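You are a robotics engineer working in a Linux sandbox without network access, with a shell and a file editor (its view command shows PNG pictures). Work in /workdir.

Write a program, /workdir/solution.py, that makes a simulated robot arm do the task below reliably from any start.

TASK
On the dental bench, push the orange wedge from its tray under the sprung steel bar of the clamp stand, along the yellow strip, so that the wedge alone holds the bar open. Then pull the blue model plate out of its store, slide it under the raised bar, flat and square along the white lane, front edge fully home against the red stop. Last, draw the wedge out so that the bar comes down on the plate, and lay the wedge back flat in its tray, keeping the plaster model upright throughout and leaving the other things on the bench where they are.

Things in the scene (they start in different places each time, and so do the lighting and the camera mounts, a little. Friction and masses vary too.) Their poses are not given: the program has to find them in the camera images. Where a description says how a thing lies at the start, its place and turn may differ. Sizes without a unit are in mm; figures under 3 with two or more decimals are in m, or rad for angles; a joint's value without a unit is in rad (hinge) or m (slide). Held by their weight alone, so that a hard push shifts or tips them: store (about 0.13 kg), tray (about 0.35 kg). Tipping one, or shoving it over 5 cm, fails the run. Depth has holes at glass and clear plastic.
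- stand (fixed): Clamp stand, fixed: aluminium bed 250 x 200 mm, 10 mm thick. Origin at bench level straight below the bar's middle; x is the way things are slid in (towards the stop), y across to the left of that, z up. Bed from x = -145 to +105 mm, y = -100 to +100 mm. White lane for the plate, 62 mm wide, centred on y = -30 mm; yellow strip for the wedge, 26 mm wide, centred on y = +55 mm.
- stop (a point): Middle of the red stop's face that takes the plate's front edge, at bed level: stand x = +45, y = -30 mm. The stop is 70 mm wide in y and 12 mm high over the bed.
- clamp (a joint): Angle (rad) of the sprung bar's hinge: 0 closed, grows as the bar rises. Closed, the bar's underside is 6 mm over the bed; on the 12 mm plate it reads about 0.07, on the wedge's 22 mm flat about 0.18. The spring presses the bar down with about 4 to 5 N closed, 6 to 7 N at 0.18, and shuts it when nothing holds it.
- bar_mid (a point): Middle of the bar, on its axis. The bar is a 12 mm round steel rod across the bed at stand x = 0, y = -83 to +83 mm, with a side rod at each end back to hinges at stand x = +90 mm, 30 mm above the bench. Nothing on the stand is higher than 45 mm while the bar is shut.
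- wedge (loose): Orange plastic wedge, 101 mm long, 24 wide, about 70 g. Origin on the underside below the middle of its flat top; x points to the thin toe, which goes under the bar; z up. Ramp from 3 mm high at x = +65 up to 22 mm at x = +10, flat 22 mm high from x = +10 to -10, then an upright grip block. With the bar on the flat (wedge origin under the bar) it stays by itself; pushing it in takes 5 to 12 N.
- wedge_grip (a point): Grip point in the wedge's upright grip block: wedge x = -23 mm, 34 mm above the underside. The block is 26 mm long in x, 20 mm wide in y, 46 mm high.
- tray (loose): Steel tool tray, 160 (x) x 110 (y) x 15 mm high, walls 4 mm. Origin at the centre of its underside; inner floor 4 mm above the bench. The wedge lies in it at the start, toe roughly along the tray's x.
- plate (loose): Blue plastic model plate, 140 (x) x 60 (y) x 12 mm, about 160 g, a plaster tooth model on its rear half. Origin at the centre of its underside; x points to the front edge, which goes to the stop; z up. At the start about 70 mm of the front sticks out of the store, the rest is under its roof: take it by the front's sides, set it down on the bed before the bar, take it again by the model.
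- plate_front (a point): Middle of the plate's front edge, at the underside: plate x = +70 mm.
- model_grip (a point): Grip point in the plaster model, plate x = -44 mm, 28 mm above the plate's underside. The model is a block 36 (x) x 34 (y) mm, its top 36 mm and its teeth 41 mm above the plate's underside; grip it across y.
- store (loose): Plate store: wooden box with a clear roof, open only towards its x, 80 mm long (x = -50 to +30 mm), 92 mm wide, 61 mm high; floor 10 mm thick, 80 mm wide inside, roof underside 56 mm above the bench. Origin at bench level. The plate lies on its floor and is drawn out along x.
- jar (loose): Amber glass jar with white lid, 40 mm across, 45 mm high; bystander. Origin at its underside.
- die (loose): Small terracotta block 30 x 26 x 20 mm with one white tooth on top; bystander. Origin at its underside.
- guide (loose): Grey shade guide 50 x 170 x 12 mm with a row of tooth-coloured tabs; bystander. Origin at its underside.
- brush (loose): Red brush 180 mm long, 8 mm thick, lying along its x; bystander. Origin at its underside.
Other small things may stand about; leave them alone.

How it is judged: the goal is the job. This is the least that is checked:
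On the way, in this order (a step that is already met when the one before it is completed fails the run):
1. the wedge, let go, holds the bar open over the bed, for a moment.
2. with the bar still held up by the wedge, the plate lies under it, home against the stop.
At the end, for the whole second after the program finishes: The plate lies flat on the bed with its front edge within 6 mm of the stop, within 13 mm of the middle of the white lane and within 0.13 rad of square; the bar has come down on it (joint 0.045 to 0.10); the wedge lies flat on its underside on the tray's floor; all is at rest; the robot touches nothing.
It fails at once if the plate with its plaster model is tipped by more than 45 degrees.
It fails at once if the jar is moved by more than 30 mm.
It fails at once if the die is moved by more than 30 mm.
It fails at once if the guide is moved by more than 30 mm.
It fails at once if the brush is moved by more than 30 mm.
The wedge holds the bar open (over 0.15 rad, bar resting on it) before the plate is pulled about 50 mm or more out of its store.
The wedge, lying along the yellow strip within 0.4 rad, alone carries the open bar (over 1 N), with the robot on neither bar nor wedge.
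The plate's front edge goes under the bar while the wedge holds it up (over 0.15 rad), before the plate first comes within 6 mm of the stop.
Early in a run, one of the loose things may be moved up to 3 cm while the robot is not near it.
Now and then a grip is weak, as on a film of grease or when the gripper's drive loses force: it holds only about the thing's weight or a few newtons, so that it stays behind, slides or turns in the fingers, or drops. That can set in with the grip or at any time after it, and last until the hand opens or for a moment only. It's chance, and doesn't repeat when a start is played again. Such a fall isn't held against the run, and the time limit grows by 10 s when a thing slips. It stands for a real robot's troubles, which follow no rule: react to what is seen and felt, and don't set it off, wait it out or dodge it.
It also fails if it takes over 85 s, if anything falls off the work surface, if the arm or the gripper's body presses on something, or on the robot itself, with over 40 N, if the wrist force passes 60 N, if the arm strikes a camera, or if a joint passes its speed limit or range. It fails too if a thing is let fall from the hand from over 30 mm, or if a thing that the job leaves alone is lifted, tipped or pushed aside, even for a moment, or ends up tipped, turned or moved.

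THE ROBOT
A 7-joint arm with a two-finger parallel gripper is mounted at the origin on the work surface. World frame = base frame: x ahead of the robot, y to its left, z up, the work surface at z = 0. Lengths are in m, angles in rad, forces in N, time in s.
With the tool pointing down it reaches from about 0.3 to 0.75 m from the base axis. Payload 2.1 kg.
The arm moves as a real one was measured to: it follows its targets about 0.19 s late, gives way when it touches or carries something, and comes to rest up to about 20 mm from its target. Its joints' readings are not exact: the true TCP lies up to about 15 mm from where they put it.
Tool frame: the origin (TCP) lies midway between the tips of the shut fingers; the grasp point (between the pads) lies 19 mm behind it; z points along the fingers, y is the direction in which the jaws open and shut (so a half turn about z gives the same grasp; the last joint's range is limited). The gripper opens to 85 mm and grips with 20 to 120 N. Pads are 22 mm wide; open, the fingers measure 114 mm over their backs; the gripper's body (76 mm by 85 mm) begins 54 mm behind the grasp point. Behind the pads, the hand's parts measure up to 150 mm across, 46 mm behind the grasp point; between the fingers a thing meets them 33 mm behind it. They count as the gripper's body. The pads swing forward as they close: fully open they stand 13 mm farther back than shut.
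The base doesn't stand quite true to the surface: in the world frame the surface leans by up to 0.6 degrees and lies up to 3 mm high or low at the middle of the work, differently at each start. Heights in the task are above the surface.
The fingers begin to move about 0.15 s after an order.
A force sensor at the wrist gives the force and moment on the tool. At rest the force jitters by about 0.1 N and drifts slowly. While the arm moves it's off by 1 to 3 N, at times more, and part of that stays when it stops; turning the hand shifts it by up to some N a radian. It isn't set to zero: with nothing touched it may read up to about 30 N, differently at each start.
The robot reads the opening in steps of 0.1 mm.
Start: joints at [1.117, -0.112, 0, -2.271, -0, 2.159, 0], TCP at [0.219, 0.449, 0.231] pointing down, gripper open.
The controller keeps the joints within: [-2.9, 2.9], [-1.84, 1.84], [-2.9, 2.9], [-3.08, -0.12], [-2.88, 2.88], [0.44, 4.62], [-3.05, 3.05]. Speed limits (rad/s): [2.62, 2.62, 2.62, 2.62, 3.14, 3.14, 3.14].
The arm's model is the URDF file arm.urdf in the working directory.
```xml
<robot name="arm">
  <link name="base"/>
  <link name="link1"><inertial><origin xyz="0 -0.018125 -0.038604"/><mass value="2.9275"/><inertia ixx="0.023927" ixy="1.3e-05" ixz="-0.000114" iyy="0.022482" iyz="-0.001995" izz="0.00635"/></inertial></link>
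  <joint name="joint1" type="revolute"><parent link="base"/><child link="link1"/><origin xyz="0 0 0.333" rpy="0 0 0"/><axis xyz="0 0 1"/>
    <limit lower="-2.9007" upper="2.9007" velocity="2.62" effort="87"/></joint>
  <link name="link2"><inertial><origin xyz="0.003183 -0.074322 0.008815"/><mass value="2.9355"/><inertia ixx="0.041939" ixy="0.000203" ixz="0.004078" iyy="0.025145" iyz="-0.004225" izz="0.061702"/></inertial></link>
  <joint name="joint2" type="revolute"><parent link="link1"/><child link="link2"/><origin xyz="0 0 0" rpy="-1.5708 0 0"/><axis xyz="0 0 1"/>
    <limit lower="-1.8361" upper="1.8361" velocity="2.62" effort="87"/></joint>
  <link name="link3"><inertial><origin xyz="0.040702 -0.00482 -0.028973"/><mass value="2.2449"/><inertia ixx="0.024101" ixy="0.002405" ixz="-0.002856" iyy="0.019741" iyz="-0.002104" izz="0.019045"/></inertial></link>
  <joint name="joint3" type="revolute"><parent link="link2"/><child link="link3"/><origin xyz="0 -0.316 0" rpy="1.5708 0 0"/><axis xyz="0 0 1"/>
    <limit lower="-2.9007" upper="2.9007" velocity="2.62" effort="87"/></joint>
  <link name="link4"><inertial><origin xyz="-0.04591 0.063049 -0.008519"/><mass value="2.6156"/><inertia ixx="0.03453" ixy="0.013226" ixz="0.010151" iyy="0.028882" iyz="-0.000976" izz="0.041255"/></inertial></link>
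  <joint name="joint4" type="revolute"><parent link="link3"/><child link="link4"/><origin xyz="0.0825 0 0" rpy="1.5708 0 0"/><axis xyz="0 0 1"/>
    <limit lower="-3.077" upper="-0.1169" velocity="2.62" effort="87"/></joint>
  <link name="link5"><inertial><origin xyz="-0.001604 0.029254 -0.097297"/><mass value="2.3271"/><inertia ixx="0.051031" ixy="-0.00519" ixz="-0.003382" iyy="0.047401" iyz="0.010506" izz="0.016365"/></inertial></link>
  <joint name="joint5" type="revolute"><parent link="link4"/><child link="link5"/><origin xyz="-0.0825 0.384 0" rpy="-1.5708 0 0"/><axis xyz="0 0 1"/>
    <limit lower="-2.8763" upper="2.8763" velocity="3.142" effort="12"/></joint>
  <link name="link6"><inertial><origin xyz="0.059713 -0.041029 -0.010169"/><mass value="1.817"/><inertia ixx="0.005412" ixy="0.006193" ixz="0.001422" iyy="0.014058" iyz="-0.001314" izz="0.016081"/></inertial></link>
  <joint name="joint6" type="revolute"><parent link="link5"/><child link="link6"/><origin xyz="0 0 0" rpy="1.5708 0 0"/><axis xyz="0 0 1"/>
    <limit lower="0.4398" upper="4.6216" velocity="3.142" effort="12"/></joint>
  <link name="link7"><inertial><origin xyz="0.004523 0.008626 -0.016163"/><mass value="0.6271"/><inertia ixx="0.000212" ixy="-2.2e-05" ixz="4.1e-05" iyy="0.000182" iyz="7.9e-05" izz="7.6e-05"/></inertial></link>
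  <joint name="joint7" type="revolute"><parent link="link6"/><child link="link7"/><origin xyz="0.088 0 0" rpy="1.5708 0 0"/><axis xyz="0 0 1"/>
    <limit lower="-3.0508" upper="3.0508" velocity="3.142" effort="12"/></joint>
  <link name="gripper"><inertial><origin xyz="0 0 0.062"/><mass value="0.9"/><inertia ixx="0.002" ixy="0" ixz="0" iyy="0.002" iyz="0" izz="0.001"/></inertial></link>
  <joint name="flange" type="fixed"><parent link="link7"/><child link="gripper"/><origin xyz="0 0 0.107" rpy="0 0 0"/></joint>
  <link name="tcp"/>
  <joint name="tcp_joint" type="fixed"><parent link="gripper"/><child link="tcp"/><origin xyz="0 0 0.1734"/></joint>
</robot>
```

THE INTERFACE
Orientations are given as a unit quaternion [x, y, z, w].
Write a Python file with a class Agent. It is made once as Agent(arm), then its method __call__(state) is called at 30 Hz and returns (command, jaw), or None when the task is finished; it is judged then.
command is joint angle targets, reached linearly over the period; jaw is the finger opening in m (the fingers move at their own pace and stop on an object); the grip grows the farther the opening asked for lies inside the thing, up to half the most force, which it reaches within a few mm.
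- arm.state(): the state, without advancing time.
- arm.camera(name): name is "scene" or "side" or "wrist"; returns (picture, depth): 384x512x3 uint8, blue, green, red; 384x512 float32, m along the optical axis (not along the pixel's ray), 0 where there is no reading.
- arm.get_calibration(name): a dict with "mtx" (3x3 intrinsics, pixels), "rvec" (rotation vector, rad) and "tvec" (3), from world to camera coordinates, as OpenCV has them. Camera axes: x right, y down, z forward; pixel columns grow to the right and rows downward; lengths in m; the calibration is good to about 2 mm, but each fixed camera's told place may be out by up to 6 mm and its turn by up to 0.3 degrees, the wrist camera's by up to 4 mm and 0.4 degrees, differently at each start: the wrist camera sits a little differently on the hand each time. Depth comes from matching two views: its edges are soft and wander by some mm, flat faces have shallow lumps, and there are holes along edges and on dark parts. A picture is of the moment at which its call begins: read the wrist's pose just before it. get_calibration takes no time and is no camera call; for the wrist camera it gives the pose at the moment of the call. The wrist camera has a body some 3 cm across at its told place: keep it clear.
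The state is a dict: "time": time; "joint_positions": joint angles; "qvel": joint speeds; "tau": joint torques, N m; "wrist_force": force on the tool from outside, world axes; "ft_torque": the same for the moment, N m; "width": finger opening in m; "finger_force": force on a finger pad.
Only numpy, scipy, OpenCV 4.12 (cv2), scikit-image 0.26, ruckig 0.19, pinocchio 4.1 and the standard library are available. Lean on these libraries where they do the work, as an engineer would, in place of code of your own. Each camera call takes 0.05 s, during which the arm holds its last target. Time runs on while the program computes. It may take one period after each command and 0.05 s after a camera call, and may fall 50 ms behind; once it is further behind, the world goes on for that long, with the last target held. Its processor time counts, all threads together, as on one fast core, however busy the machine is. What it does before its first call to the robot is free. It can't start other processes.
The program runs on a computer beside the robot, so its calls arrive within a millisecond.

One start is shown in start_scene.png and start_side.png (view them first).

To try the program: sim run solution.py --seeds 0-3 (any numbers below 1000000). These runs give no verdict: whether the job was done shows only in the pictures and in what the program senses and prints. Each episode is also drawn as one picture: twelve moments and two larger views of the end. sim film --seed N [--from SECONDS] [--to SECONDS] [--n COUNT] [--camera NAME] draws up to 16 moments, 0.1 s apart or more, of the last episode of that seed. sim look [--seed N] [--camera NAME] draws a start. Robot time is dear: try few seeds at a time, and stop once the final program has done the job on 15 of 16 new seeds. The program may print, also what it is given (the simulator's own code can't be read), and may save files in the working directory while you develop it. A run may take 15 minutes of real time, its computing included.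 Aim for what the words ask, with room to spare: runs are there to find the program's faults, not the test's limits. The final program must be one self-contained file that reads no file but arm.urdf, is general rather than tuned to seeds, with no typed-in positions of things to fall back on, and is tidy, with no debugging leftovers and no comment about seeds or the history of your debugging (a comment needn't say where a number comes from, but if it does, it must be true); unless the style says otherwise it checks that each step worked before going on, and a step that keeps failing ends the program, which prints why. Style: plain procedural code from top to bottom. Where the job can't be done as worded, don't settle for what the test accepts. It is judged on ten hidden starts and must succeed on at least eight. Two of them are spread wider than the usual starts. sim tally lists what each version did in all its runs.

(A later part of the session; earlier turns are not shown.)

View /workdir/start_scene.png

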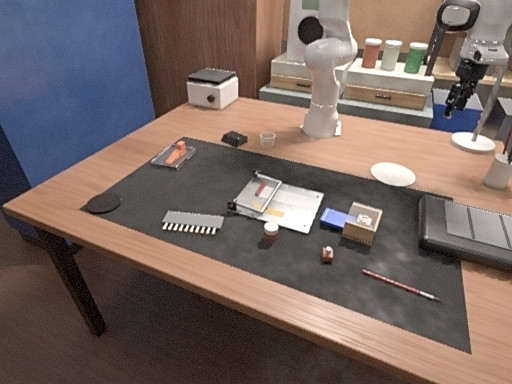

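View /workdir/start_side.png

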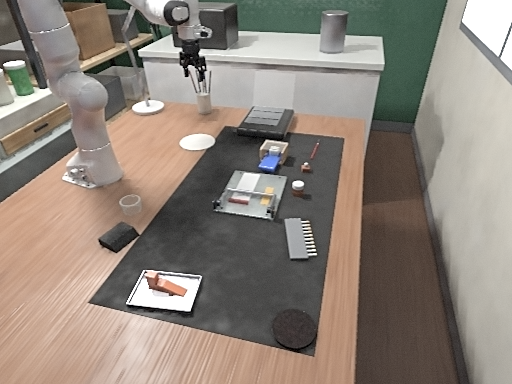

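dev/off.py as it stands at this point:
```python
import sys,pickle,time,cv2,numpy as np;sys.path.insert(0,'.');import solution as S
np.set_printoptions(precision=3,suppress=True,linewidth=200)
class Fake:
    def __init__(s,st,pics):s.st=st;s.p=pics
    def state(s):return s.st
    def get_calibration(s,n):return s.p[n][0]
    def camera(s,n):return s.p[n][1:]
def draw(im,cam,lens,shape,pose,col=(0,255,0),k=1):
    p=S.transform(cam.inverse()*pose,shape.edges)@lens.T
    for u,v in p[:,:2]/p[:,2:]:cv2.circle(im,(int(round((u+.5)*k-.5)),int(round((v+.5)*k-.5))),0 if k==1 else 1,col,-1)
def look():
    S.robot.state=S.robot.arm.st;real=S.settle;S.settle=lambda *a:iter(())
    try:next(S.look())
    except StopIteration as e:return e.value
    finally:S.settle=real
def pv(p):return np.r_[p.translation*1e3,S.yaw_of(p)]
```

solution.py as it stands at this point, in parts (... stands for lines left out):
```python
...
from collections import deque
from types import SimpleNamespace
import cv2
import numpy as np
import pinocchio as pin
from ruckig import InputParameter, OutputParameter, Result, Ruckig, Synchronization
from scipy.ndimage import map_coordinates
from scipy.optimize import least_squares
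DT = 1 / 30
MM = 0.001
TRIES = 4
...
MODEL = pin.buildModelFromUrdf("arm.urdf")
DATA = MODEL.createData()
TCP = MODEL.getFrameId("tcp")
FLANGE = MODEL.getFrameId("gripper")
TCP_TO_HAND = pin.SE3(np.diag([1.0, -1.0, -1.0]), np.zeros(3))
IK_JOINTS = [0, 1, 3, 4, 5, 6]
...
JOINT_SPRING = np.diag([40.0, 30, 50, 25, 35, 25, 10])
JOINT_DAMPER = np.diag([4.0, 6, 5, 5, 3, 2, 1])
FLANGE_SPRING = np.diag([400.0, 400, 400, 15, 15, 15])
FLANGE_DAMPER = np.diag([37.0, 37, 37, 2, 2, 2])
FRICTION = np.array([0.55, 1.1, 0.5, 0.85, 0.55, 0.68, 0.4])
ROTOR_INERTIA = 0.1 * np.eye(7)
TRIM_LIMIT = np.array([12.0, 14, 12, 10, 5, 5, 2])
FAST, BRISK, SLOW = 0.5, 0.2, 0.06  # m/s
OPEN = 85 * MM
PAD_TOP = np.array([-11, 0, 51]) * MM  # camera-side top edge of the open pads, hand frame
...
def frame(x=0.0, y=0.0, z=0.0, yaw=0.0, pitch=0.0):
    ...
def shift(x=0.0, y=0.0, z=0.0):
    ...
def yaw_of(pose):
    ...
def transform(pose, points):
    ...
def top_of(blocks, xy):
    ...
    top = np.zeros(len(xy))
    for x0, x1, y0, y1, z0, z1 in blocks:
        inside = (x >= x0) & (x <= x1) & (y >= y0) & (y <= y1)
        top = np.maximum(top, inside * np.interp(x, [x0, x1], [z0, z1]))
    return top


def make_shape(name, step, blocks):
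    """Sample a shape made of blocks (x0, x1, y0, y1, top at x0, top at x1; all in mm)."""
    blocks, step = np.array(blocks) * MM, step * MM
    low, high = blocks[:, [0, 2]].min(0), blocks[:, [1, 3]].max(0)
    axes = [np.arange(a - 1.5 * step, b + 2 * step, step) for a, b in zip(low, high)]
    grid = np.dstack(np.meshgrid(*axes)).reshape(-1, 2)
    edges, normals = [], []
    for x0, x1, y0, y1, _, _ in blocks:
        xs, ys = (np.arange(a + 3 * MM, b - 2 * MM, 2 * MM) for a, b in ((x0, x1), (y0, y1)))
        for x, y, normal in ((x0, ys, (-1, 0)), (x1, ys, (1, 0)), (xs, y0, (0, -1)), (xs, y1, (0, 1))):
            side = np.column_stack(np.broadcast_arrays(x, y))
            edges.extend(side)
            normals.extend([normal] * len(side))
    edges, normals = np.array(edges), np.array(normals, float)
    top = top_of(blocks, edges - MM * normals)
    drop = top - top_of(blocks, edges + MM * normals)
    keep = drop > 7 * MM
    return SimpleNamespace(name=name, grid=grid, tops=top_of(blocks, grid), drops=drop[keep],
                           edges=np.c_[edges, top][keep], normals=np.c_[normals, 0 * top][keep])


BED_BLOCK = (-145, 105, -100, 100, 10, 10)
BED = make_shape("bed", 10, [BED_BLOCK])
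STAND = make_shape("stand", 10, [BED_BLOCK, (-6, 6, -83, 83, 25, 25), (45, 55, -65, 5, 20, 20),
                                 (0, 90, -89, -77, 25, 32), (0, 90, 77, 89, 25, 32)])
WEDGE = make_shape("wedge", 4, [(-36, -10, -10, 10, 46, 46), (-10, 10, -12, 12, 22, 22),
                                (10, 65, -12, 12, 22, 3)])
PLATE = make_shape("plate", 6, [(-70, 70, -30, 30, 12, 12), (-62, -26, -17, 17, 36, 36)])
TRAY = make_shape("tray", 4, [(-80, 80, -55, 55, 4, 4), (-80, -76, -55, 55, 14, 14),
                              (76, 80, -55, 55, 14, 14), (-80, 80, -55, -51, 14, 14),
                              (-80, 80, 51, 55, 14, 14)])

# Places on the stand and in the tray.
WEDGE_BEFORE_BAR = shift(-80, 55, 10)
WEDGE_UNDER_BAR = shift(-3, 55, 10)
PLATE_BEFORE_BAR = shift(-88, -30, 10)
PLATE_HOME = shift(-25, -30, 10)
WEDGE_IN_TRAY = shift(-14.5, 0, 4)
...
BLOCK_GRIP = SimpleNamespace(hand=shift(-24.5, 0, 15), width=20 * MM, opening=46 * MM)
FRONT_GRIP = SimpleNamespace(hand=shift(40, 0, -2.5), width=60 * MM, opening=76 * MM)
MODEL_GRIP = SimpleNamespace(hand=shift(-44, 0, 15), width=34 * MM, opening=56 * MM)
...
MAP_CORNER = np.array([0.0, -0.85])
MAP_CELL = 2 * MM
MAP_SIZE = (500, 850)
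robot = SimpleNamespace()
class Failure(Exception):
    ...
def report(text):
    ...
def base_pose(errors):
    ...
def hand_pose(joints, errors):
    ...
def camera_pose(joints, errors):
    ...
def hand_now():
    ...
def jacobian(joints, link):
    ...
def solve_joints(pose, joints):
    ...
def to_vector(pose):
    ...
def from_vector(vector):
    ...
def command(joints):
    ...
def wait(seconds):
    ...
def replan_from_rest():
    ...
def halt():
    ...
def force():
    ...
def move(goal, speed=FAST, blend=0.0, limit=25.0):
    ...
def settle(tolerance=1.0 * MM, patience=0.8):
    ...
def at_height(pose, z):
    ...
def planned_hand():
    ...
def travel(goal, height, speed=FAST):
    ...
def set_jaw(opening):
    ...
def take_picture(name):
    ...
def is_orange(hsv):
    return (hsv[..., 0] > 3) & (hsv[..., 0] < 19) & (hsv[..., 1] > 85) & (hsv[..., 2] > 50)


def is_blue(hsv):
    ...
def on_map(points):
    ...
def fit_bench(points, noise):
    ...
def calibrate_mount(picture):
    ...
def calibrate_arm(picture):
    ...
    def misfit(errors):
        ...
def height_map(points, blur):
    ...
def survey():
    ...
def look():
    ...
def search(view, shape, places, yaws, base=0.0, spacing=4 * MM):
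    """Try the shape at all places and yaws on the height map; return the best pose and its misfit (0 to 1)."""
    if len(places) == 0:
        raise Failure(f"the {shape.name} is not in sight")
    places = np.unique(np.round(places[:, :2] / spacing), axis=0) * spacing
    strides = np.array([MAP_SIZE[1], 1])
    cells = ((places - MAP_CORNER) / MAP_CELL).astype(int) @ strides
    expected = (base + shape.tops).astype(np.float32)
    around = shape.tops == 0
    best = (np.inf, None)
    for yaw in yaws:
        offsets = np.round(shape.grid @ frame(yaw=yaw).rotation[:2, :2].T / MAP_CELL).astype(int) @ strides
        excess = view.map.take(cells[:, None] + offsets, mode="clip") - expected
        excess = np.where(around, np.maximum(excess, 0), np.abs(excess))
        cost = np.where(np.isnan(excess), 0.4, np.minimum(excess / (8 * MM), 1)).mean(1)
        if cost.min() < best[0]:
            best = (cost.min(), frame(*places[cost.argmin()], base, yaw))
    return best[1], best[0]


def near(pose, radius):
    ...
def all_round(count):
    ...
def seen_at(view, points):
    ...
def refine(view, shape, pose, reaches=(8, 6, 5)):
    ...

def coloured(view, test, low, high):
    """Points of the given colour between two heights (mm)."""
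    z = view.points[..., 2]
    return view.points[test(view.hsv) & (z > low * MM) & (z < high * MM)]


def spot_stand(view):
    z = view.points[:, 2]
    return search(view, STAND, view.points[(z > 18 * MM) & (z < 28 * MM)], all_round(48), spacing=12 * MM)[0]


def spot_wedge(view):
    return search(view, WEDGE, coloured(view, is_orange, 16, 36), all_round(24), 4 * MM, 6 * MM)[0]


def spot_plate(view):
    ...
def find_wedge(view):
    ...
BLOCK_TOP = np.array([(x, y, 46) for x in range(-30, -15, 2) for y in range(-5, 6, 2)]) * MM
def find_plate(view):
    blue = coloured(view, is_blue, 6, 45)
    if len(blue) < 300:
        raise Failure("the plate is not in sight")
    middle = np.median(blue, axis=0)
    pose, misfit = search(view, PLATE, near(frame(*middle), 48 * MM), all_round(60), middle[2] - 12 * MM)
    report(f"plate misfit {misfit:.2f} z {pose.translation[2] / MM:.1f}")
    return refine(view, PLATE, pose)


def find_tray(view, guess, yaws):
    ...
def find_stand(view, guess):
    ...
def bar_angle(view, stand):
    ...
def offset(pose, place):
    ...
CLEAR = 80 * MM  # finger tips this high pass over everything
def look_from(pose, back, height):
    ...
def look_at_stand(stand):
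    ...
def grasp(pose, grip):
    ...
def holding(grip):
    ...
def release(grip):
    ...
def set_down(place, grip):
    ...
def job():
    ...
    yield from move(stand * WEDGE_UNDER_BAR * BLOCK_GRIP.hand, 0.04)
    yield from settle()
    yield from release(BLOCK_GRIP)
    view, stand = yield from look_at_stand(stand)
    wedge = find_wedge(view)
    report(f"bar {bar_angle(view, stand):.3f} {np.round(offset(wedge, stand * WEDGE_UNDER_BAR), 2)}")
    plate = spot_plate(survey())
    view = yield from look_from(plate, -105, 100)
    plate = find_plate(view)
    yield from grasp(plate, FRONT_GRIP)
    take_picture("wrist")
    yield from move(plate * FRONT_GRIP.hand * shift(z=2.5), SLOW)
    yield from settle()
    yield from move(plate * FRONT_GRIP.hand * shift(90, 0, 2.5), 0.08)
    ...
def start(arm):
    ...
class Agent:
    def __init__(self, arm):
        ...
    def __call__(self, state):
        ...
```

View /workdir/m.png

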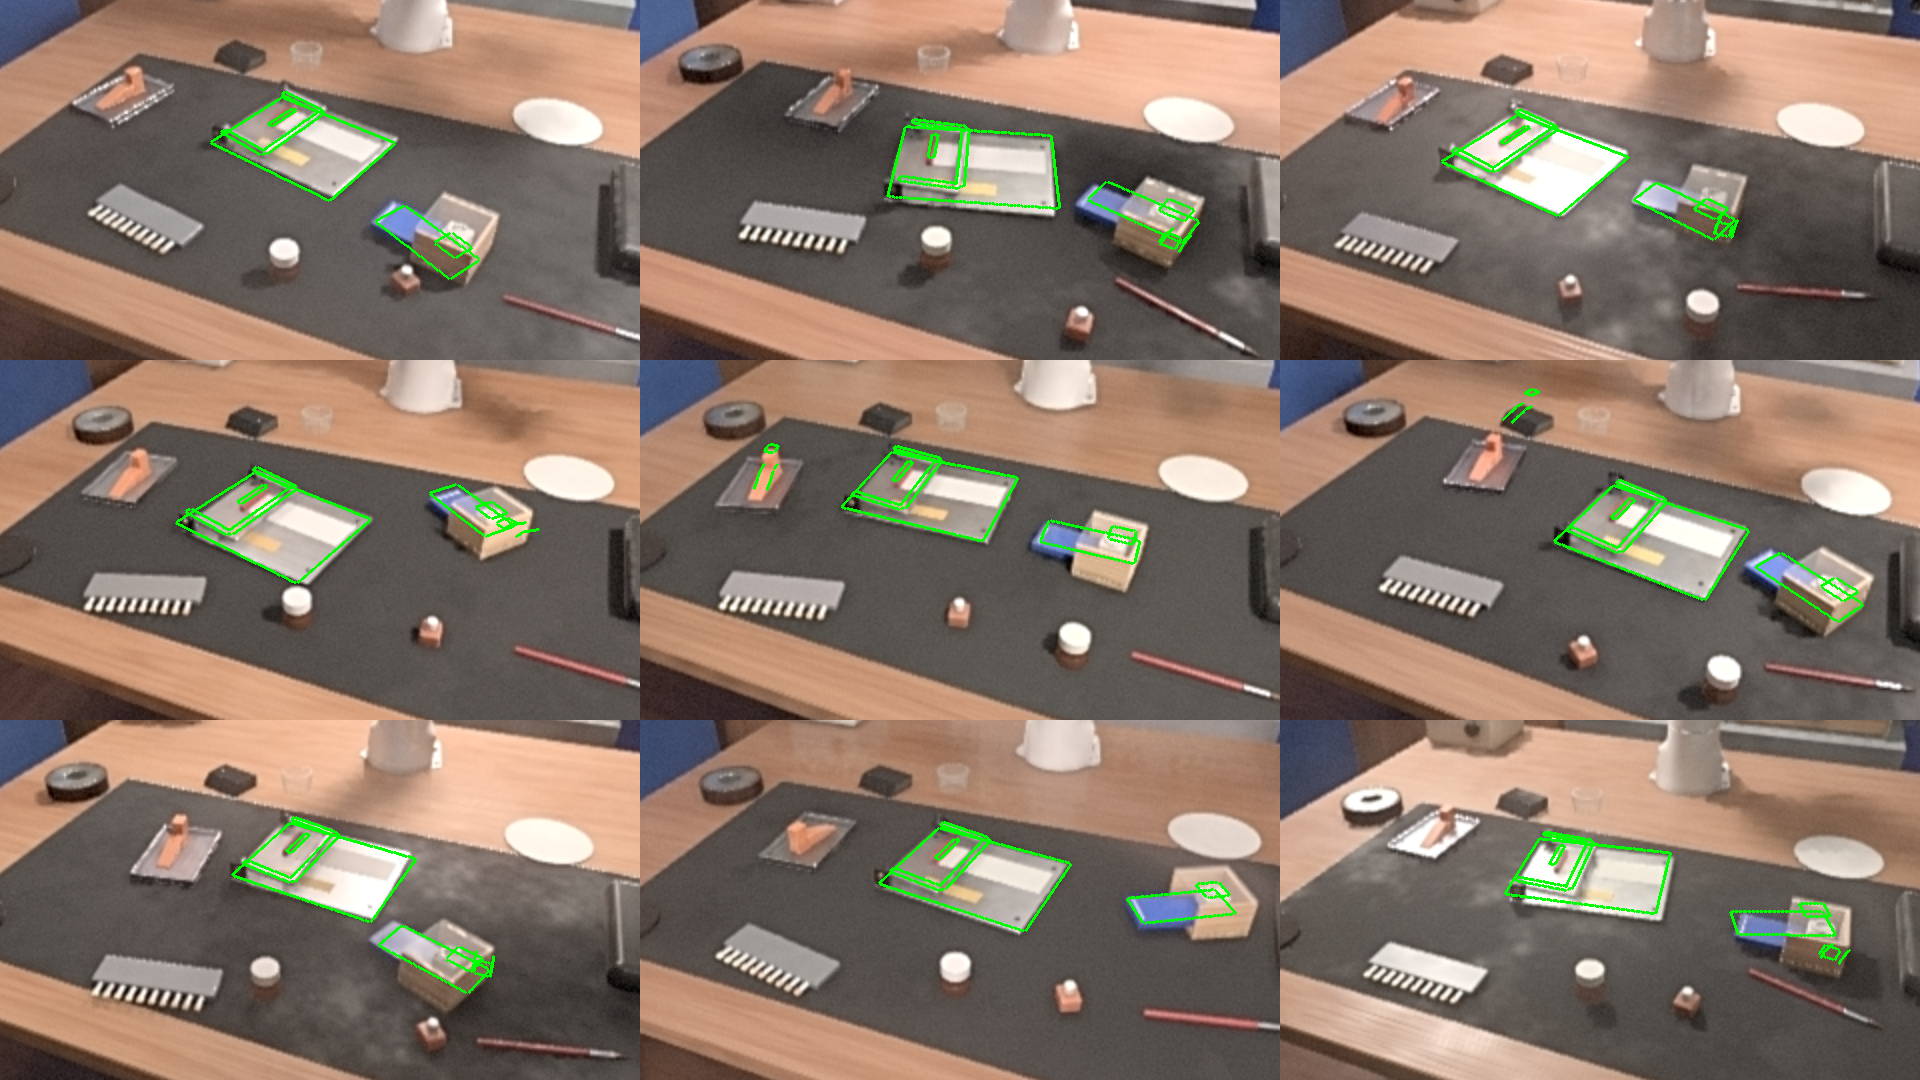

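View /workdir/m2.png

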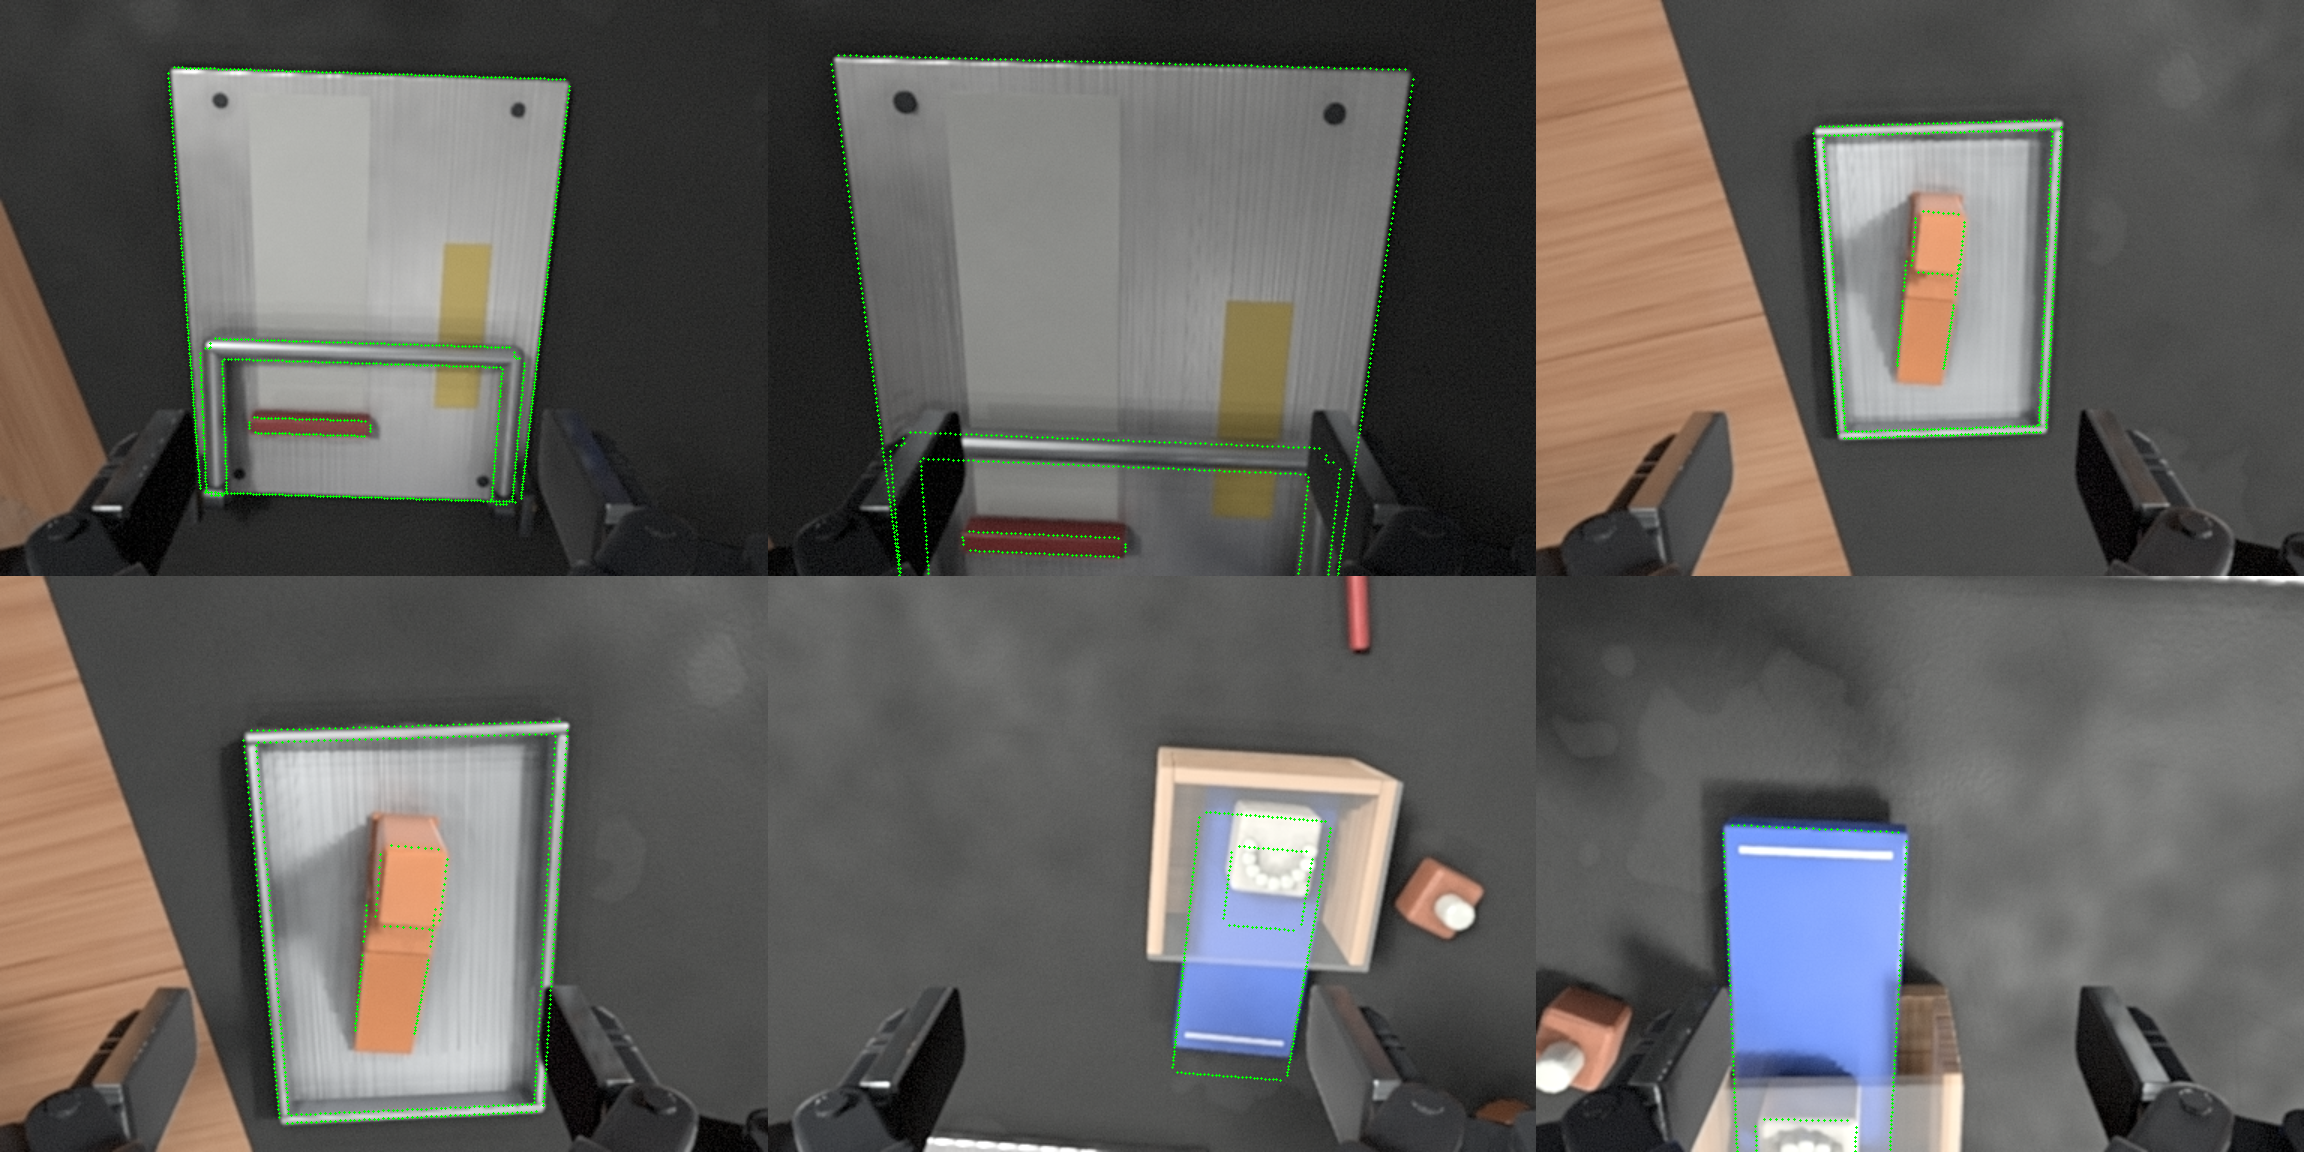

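```bash
cd /workdir; cat > dev/t2.py <<'E'
import sys;sys.path.insert(0,'dev');from off import *
from scipy import ndimage as N
for i in range(9):
    d=pickle.load(open(f'data/p0_{i}.pkl','rb'));S.start(Fake(d['st'],d));b=S.survey()
    k=S.is_orange(b.hsv)&(b.points[:,2]>.012);P=b.points[k];H=b.hsv[k]
    c=((P[:,:2]-S.MAP_CORNER)/.008).astype(int);m=np.zeros((126,214),bool);m[tuple(c.T)]=1;L,n=N.label(m,np.ones((3,3)));l=L[tuple(c.T)]
    print(i)
    for j in np.argsort(-np.bincount(l))[:4]:
        p=P[l==j];ctr=p.mean(0);r=np.linalg.norm(b.points[:,:2]-ctr[:2],axis=1)
        print('  ',len(p),ctr,np.median(H[l==j],0),np.percentile(p[:,2],98).round(3),np.sqrt(np.linalg.eigvalsh(np.cov(p[:,:2].T))),'share',(len(p)/((r<.06)&(b.points[:,2]>.016)).sum()).round(2))
E
OMP_NUM_THREADS=1 python3 dev/t2.py
```

```text
0
   415 [ 0.476 -0.441  0.024] [  9. 110. 212.] 0.049 [0.008 0.024] share 0.9
   297 [0.698 0.221 0.032] [ 11.  93. 121.] 0.05 [0.002 0.019] share 0.5
   272 [0.605 0.586 0.022] [10. 94. 74.] 0.031 [0.002 0.032] share 0.22
   46 [ 0.225 -0.322  0.022] [11. 92. 75.] 0.029 [0.013 0.024] share 0.09
1
   376 [0.634 0.295 0.031] [ 14.  98. 130.] 0.051 [0.014 0.024] share 0.68
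   327 [ 0.403 -0.296  0.023] [  8. 111. 173.] 0.046 [0.008 0.027] share 0.88
   209 [0.606 0.578 0.021] [ 10. 106.  55.] 0.029 [0.002 0.03 ] share 0.16
   54 [ 0.373 -0.554  0.024] [ 10.  101.5  60. ] 0.036 [0.015 0.043] share 0.04
2
   396 [ 0.464 -0.437  0.026] [  7.  108.5 197. ] 0.05 [0.007 0.023] share 0.93
   173 [0.63  0.207 0.033] [ 12.  90. 107.] 0.05 [0.002 0.014] share 0.4
   26 [ 0.224 -0.327  0.023] [ 10.5  89.  117.5] 0.028 [0.005 0.019] share 0.06
   14 [ 0.242 -0.259  0.02 ] [ 10.   94.  107.5] 0.028 [0.004 0.007] share 0.04
3
   391 [ 0.539 -0.408  0.026] [  9. 117. 217.] 0.05 [0.008 0.02 ] share 0.93
   310 [ 0.393 -0.588  0.023] [11. 98. 89.] 0.032 [0.036 0.048] share 0.14
   265 [0.518 0.2   0.031] [ 14.  98. 130.] 0.049 [0.005 0.019] share 0.52
   111 [ 0.235 -0.288  0.02 ] [12. 94. 89.] 0.03 [0.018 0.034] share 0.2
4
   387 [ 0.549 -0.4    0.027] [  9. 117. 224.] 0.05 [0.007 0.019] share 0.86
   162 [ 0.427 -0.569  0.02 ] [ 10. 107.  70.] 0.029 [0.023 0.042] share 0.11
   106 [0.611 0.212 0.037] [ 15.  87. 213.] 0.051 [0.002 0.015] share 0.23
   59 [0.611 0.575 0.015] [12. 98. 84.] 0.018 [0.001 0.028] share 0.05
5
   360 [ 0.435 -0.297  0.025] [  7.  105.  212.5] 0.048 [0.008 0.025] share 1.02
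   307 [0.631 0.298 0.033] [ 15.  95. 107.] 0.051 [0.003 0.02 ] share 0.53
   280 [0.614 0.567 0.022] [ 11. 110.  60.] 0.031 [0.002 0.029] share 0.23
   65 [0.82  0.052 0.017] [  8. 100. 182.] 0.025 [0.006 0.007] share 0.67
6
   387 [ 0.525 -0.281  0.024] [  9. 112. 209.] 0.047 [0.007 0.024] share 1.03
   367 [0.715 0.221 0.034] [ 12.  91. 121.] 0.051 [0.015 0.027] share 0.59
   84 [ 0.446 -0.569  0.02 ] [ 11.  129.   60.5] 0.028 [0.004 0.017] share 0.08
   57 [0.793 0.223 0.017] [  7.  95. 134.] 0.024 [0.005 0.007] share 0.48
7
   406 [ 0.516 -0.336  0.026] [ 10. 115. 218.] 0.051 [0.008 0.024] share 1.02
   241 [ 0.407 -0.582  0.02 ] [  9. 103.  74.] 0.031 [0.031 0.049] share 0.13
   203 [0.53  0.352 0.03 ] [ 14.  89. 213.] 0.046 [0.001 0.018] share 0.42
   61 [0.741 0.179 0.017] [  8. 102. 216.] 0.024 [0.005 0.008] share 0.59
8
   323 [ 0.43  -0.404  0.025] [ 10. 106. 243.] 0.049 [0.009 0.022] share 0.84
   288 [0.601 0.309 0.032] [ 12.  96. 113.] 0.051 [0.003 0.019] share 0.6
   147 [ 0.434 -0.628  0.019] [ 10. 118.  59.] 0.028 [0.007 0.026] share 0.12
   44 [0.615 0.603 0.016] [11. 94. 56.] 0.022 [0.001 0.012] share 0.05
```

```bash
cd /workdir; python3 - <<'E'
s=open('solution.py').read()
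s=s.replace('''    return search(view, WEDGE, coloured(view, is_orange, 16, 36), all_round(24), 4 * MM, 6 * MM)[0]
''','''    """The large orange blob that is not part of something else; its low end is the toe."""
    orange = coloured(view, is_orange, 12, 62)
    raised = view.points[view.points[..., 2] > 16 * MM]
    best = (0.0, None)
    for blob in blobs(orange):
        around = np.linalg.norm(raised[:, :2] - blob[:, :2].mean(0), axis=1) < 60 * MM
        score = len(blob) * (len(blob) / max(around.sum(), len(blob))) ** 2
        if score > best[0]:
            best = (score, blob)
    if best[1] is None:
        raise Failure("the wedge is not in sight")
    spread = np.cov(best[1].T)
    axis = np.linalg.eigh(spread[:2, :2])[1][:, 1]
    axis *= -np.sign(axis @ spread[:2, 2])
    return frame(*best[1][:, :2].mean(0), 0.0, np.arctan2(axis[1], axis[0]))
''')
s=s.replace('''def spot_stand(view):''','''def blobs(points):
    """Split points into groups that hang together, leaving out the specks."""
    points = points[on_map(points)]
    cells = tuple(((points[:, :2] - MAP_CORNER) / (4 * MAP_CELL)).astype(int).T)
    filled = np.zeros(np.array(MAP_SIZE) // 4 + 1, np.uint8)
    filled[cells] = 1
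    labels = cv2.connectedComponents(filled)[1][cells]
    return [points[labels == label] for label in np.flatnonzero(np.bincount(labels) > 40)]


def spot_stand(view):''')
s=s.replace("(hsv[..., 0] < 19) & (hsv[..., 1] > 85)","(hsv[..., 0] < 15) & (hsv[..., 1] > 80)").replace("np.isnan(excess), 0.4","np.isnan(excess), 0.2").replace("return refine(view, PLATE, pose)","return refine(view, PLATE, pose, (12, 8, 5))").replace("look_from(plate, -105, 100)","look_from(plate, -120, 100)")
open('solution.py','w').write(s)
E
OMP_NUM_THREADS=1 python3 dev/t1.py
cat > dev/recorder.py <<'E'


# ---- development recorder
import pickle as _pk, os as _os, time as _tm
_Agent = Agent
class _Arm:
    def __init__(s, arm, f): s.a = arm; s.f = f; s.state = arm.state; s.get_calibration = arm.get_calibration
    def camera(s, n):
        st = s.a.state(); c = s.a.get_calibration(n); r = s.a.camera(n)
        _pk.dump(('pic', n, st, c, r[0], r[1], robot.errors), s.f); return r
class Agent:
    def __init__(s, arm):
        n = len([f for f in _os.listdir('data') if f.startswith('r_')])
        while True:
            try: s.f = open('data/r_%03d.pkl' % n, 'xb'); break
            except FileExistsError: n += 1
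        print('record', n); s.a = _Agent(_Arm(arm, s.f))
    def __call__(s, st):
        r = s.a(st)
        if r is not None:
            r = _inject(st, r)
            _pk.dump(('tick', st, r[0], r[1], .7 * robot.plan[-5] + .3 * robot.plan[-6], robot.errors, robot.trim), s.f)
        s.f.flush(); return r
def _inject(st, r): return r
E
cat > dev/go.sh <<'E'
#!/bin/bash
cd /workdir; cat solution.py dev/recorder.py $2 > dev/rec.py; sim run dev/rec.py --seeds $1
E
chmod +x dev/go.sh; dev/go.sh 0
```

```text
0 [-84.274   3.996 141.437] [ 60.   768.     0.    -0.65] [ 475.24 -440.41    0.     -0.17] [654.   186.    10.    -2.09] [0.123 0.349 0.344 0.014 0.091]
1 [-83.81    8.054 142.013] [540.     0.     0.    -1.31] [ 403.17 -295.64    0.      0.04] [576.   276.    10.    -1.92] [0.057 0.258 0.388 0.015 0.093]
2 [-81.553   5.286 145.917] [ 60.   732.     0.     0.26] [ 463.22 -437.48    0.      0.  ] [570.  150.   10.   -1.4] [0.054 0.238 0.393 0.012 0.077]
3 [-85.446   4.99  143.26 ] [ 12.   660.     0.     0.52] [ 541.31 -407.85    0.      0.03] [444.   192.    10.    -2.27] [0.043 0.183 0.357 0.009 0.083]
4 [-82.045   5.317 141.35 ] [396.   720.     0.    -2.62] [ 549.42 -399.44    0.      0.29] [546.   180.    10.    -1.57] [0.062 0.286 0.418 0.01  0.06 ]
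5 [-79.248   4.332 144.176] [   0.   -672.      0.     -0.52] [ 434.2  -296.61    0.      0.22] [558.   294.    10.    -1.92] [0.035 0.125 0.336 0.01  0.057]
6 [-82.045   4.055 139.514] [ 48.   792.     0.    -2.49] [ 524.4  -281.03    0.      0.18] [648.   198.    10.    -1.75] [0.035 0.118 0.24  0.008 0.05 ]
7 [-82.39    6.584 141.849] [504.  -36.    0.   -1.7] [ 515.73 -335.48    0.      2.94] [498.   294.    10.    -1.05] [0.031 0.125 0.361 0.008 0.052]
8 [-83.271   7.051 142.168] [ 96.   720.     0.    -0.26] [ 429.86 -403.25    0.     -0.02] [534.   264.    10.    -1.22] [0.033 0.132 0.305 0.008 0.06 ]
seed 0: ran (3.91 s, 0.21 s of it while the program computed)
  peaks (forces smoothed over 0.04 s; joint_speed as a share of its limit): {'wrist_N': 0.89, 'joint_speed': 0.6}
  printed:
    record 0
      2.5 s  giving up: too little of the bed is in sight
seed 0 drawn, picture: /workdir/pics/film_11_0.png
1 run
Traceback (most recent call last):
  File "/workdir/dev/t1.py", line 16, in <module>
    if w=='s':stand=S.find_stand(v,stand);R=[(S.STAND,stand)];print(S.bar_angle(v,stand))
                    ~~~~~~~~~~~~^^^^^^^^^
  File "/workdir/solution.py", line 555, in find_stand
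    return refine(view, BED, pose)
  File "/workdir/solution.py", line 466, in refine
    raise Failure(f"too little of the {shape.name} is in sight")
solution.Failure: too little of the bed is in sight
```

```bash
cd /workdir; python3 - <<'E'
s=open('solution.py').read()
s=s.replace("np.isnan(excess), 0.2","np.isnan(excess), shape.unseen").replace("def make_shape(name, step, blocks):",'def make_shape(name, step, blocks, unseen=0.6):').replace("name=name, grid","name=name, unseen=unseen, grid").replace("(-62, -26, -17, 17, 36, 36)])","(-62, -26, -17, 17, 36, 36)], unseen=0.2)")
open('solution.py','w').write(s)
E
OMP_NUM_THREADS=1 python3 dev/t1.py
```

```text
0 [-84.274   3.996 141.437] [480.   -84.     0.    -1.83] [ 475.24 -440.41    0.     -0.17] [654.   186.    10.    -2.09] [0.083 0.286 0.373 0.016 0.087]
1 [-83.81    8.054 142.013] [540.     0.     0.    -1.31] [ 403.17 -295.64    0.      0.04] [576.   276.    10.    -1.92] [0.063 0.263 0.27  0.009 0.057]
2 [-81.553   5.286 145.917] [ 528.   -132.      0.     -1.83] [ 463.22 -437.48    0.      0.  ] [570.  150.   10.   -1.4] [0.038 0.13  0.206 0.008 0.063]
3 [-85.446   4.99  143.26 ] [ 576.   -120.      0.     -1.83] [ 541.31 -407.85    0.      0.03] [444.   192.    10.    -2.27] [0.042 0.192 0.471 0.014 0.093]
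4 [-82.045   5.317 141.35 ] [ 492.   -120.      0.     -1.57] [ 549.42 -399.44    0.      0.29] [546.   180.    10.    -1.57] [0.053 0.229 0.365 0.012 0.08 ]
5 [-79.248   4.332 144.176] [528.   36.    0.   -1.7] [ 434.2  -296.61    0.      0.22] [558.   294.    10.    -1.92] [0.056 0.189 0.352 0.007 0.077]
6 [-82.045   4.055 139.514] [480.  -36.    0.   -1.7] [ 524.4  -281.03    0.      0.18] [648.   198.    10.    -1.75] [0.048 0.166 0.3   0.011 0.082]
7 [-82.39    6.584 141.849] [504.  -36.    0.   -1.7] [ 515.73 -335.48    0.      2.94] [498.   294.    10.    -1.05] [0.05  0.175 0.352 0.011 0.054]
8 [-83.271   7.051 142.168] [480.   -84.     0.    -1.44] [ 429.86 -403.25    0.     -0.02] [534.   264.    10.    -1.22] [0.037 0.185 0.415 0.016 0.084]
-0.008515596326054612
0.07526969909667969 0.06302452087402344
stand [483.232 -87.502   0.     -1.826]
-0.00890925308830186
0.07636666297912598 0.05997490882873535
stand [484.397 -84.783   0.     -1.82 ]
 20.9 s  wedge misfit 0.28 z 3.4
 20.9 s  tray misfit 0.31
0.06946587562561035 0.3474764823913574
wedge [ 477.33  -438.664    3.376   -0.309]
tray [ 489.787 -436.388    0.      -0.198]
 22.8 s  wedge misfit 0.30 z 3.5
 22.8 s  tray misfit 0.32
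0.05443406105041504 0.29329514503479004
wedge [ 477.658 -437.832    3.527   -0.311]
tray [ 490.255 -435.873    0.      -0.198]
  3.5 s  plate misfit 0.15 z 9.0
0.05060005187988281 0.22491002082824707
plate [649.005 164.964   9.01   -1.818]
  8.7 s  plate misfit 0.10 z 9.2
0.07167482376098633 0.323683500289917
plate [654.108 182.325   9.211  -1.834]
```

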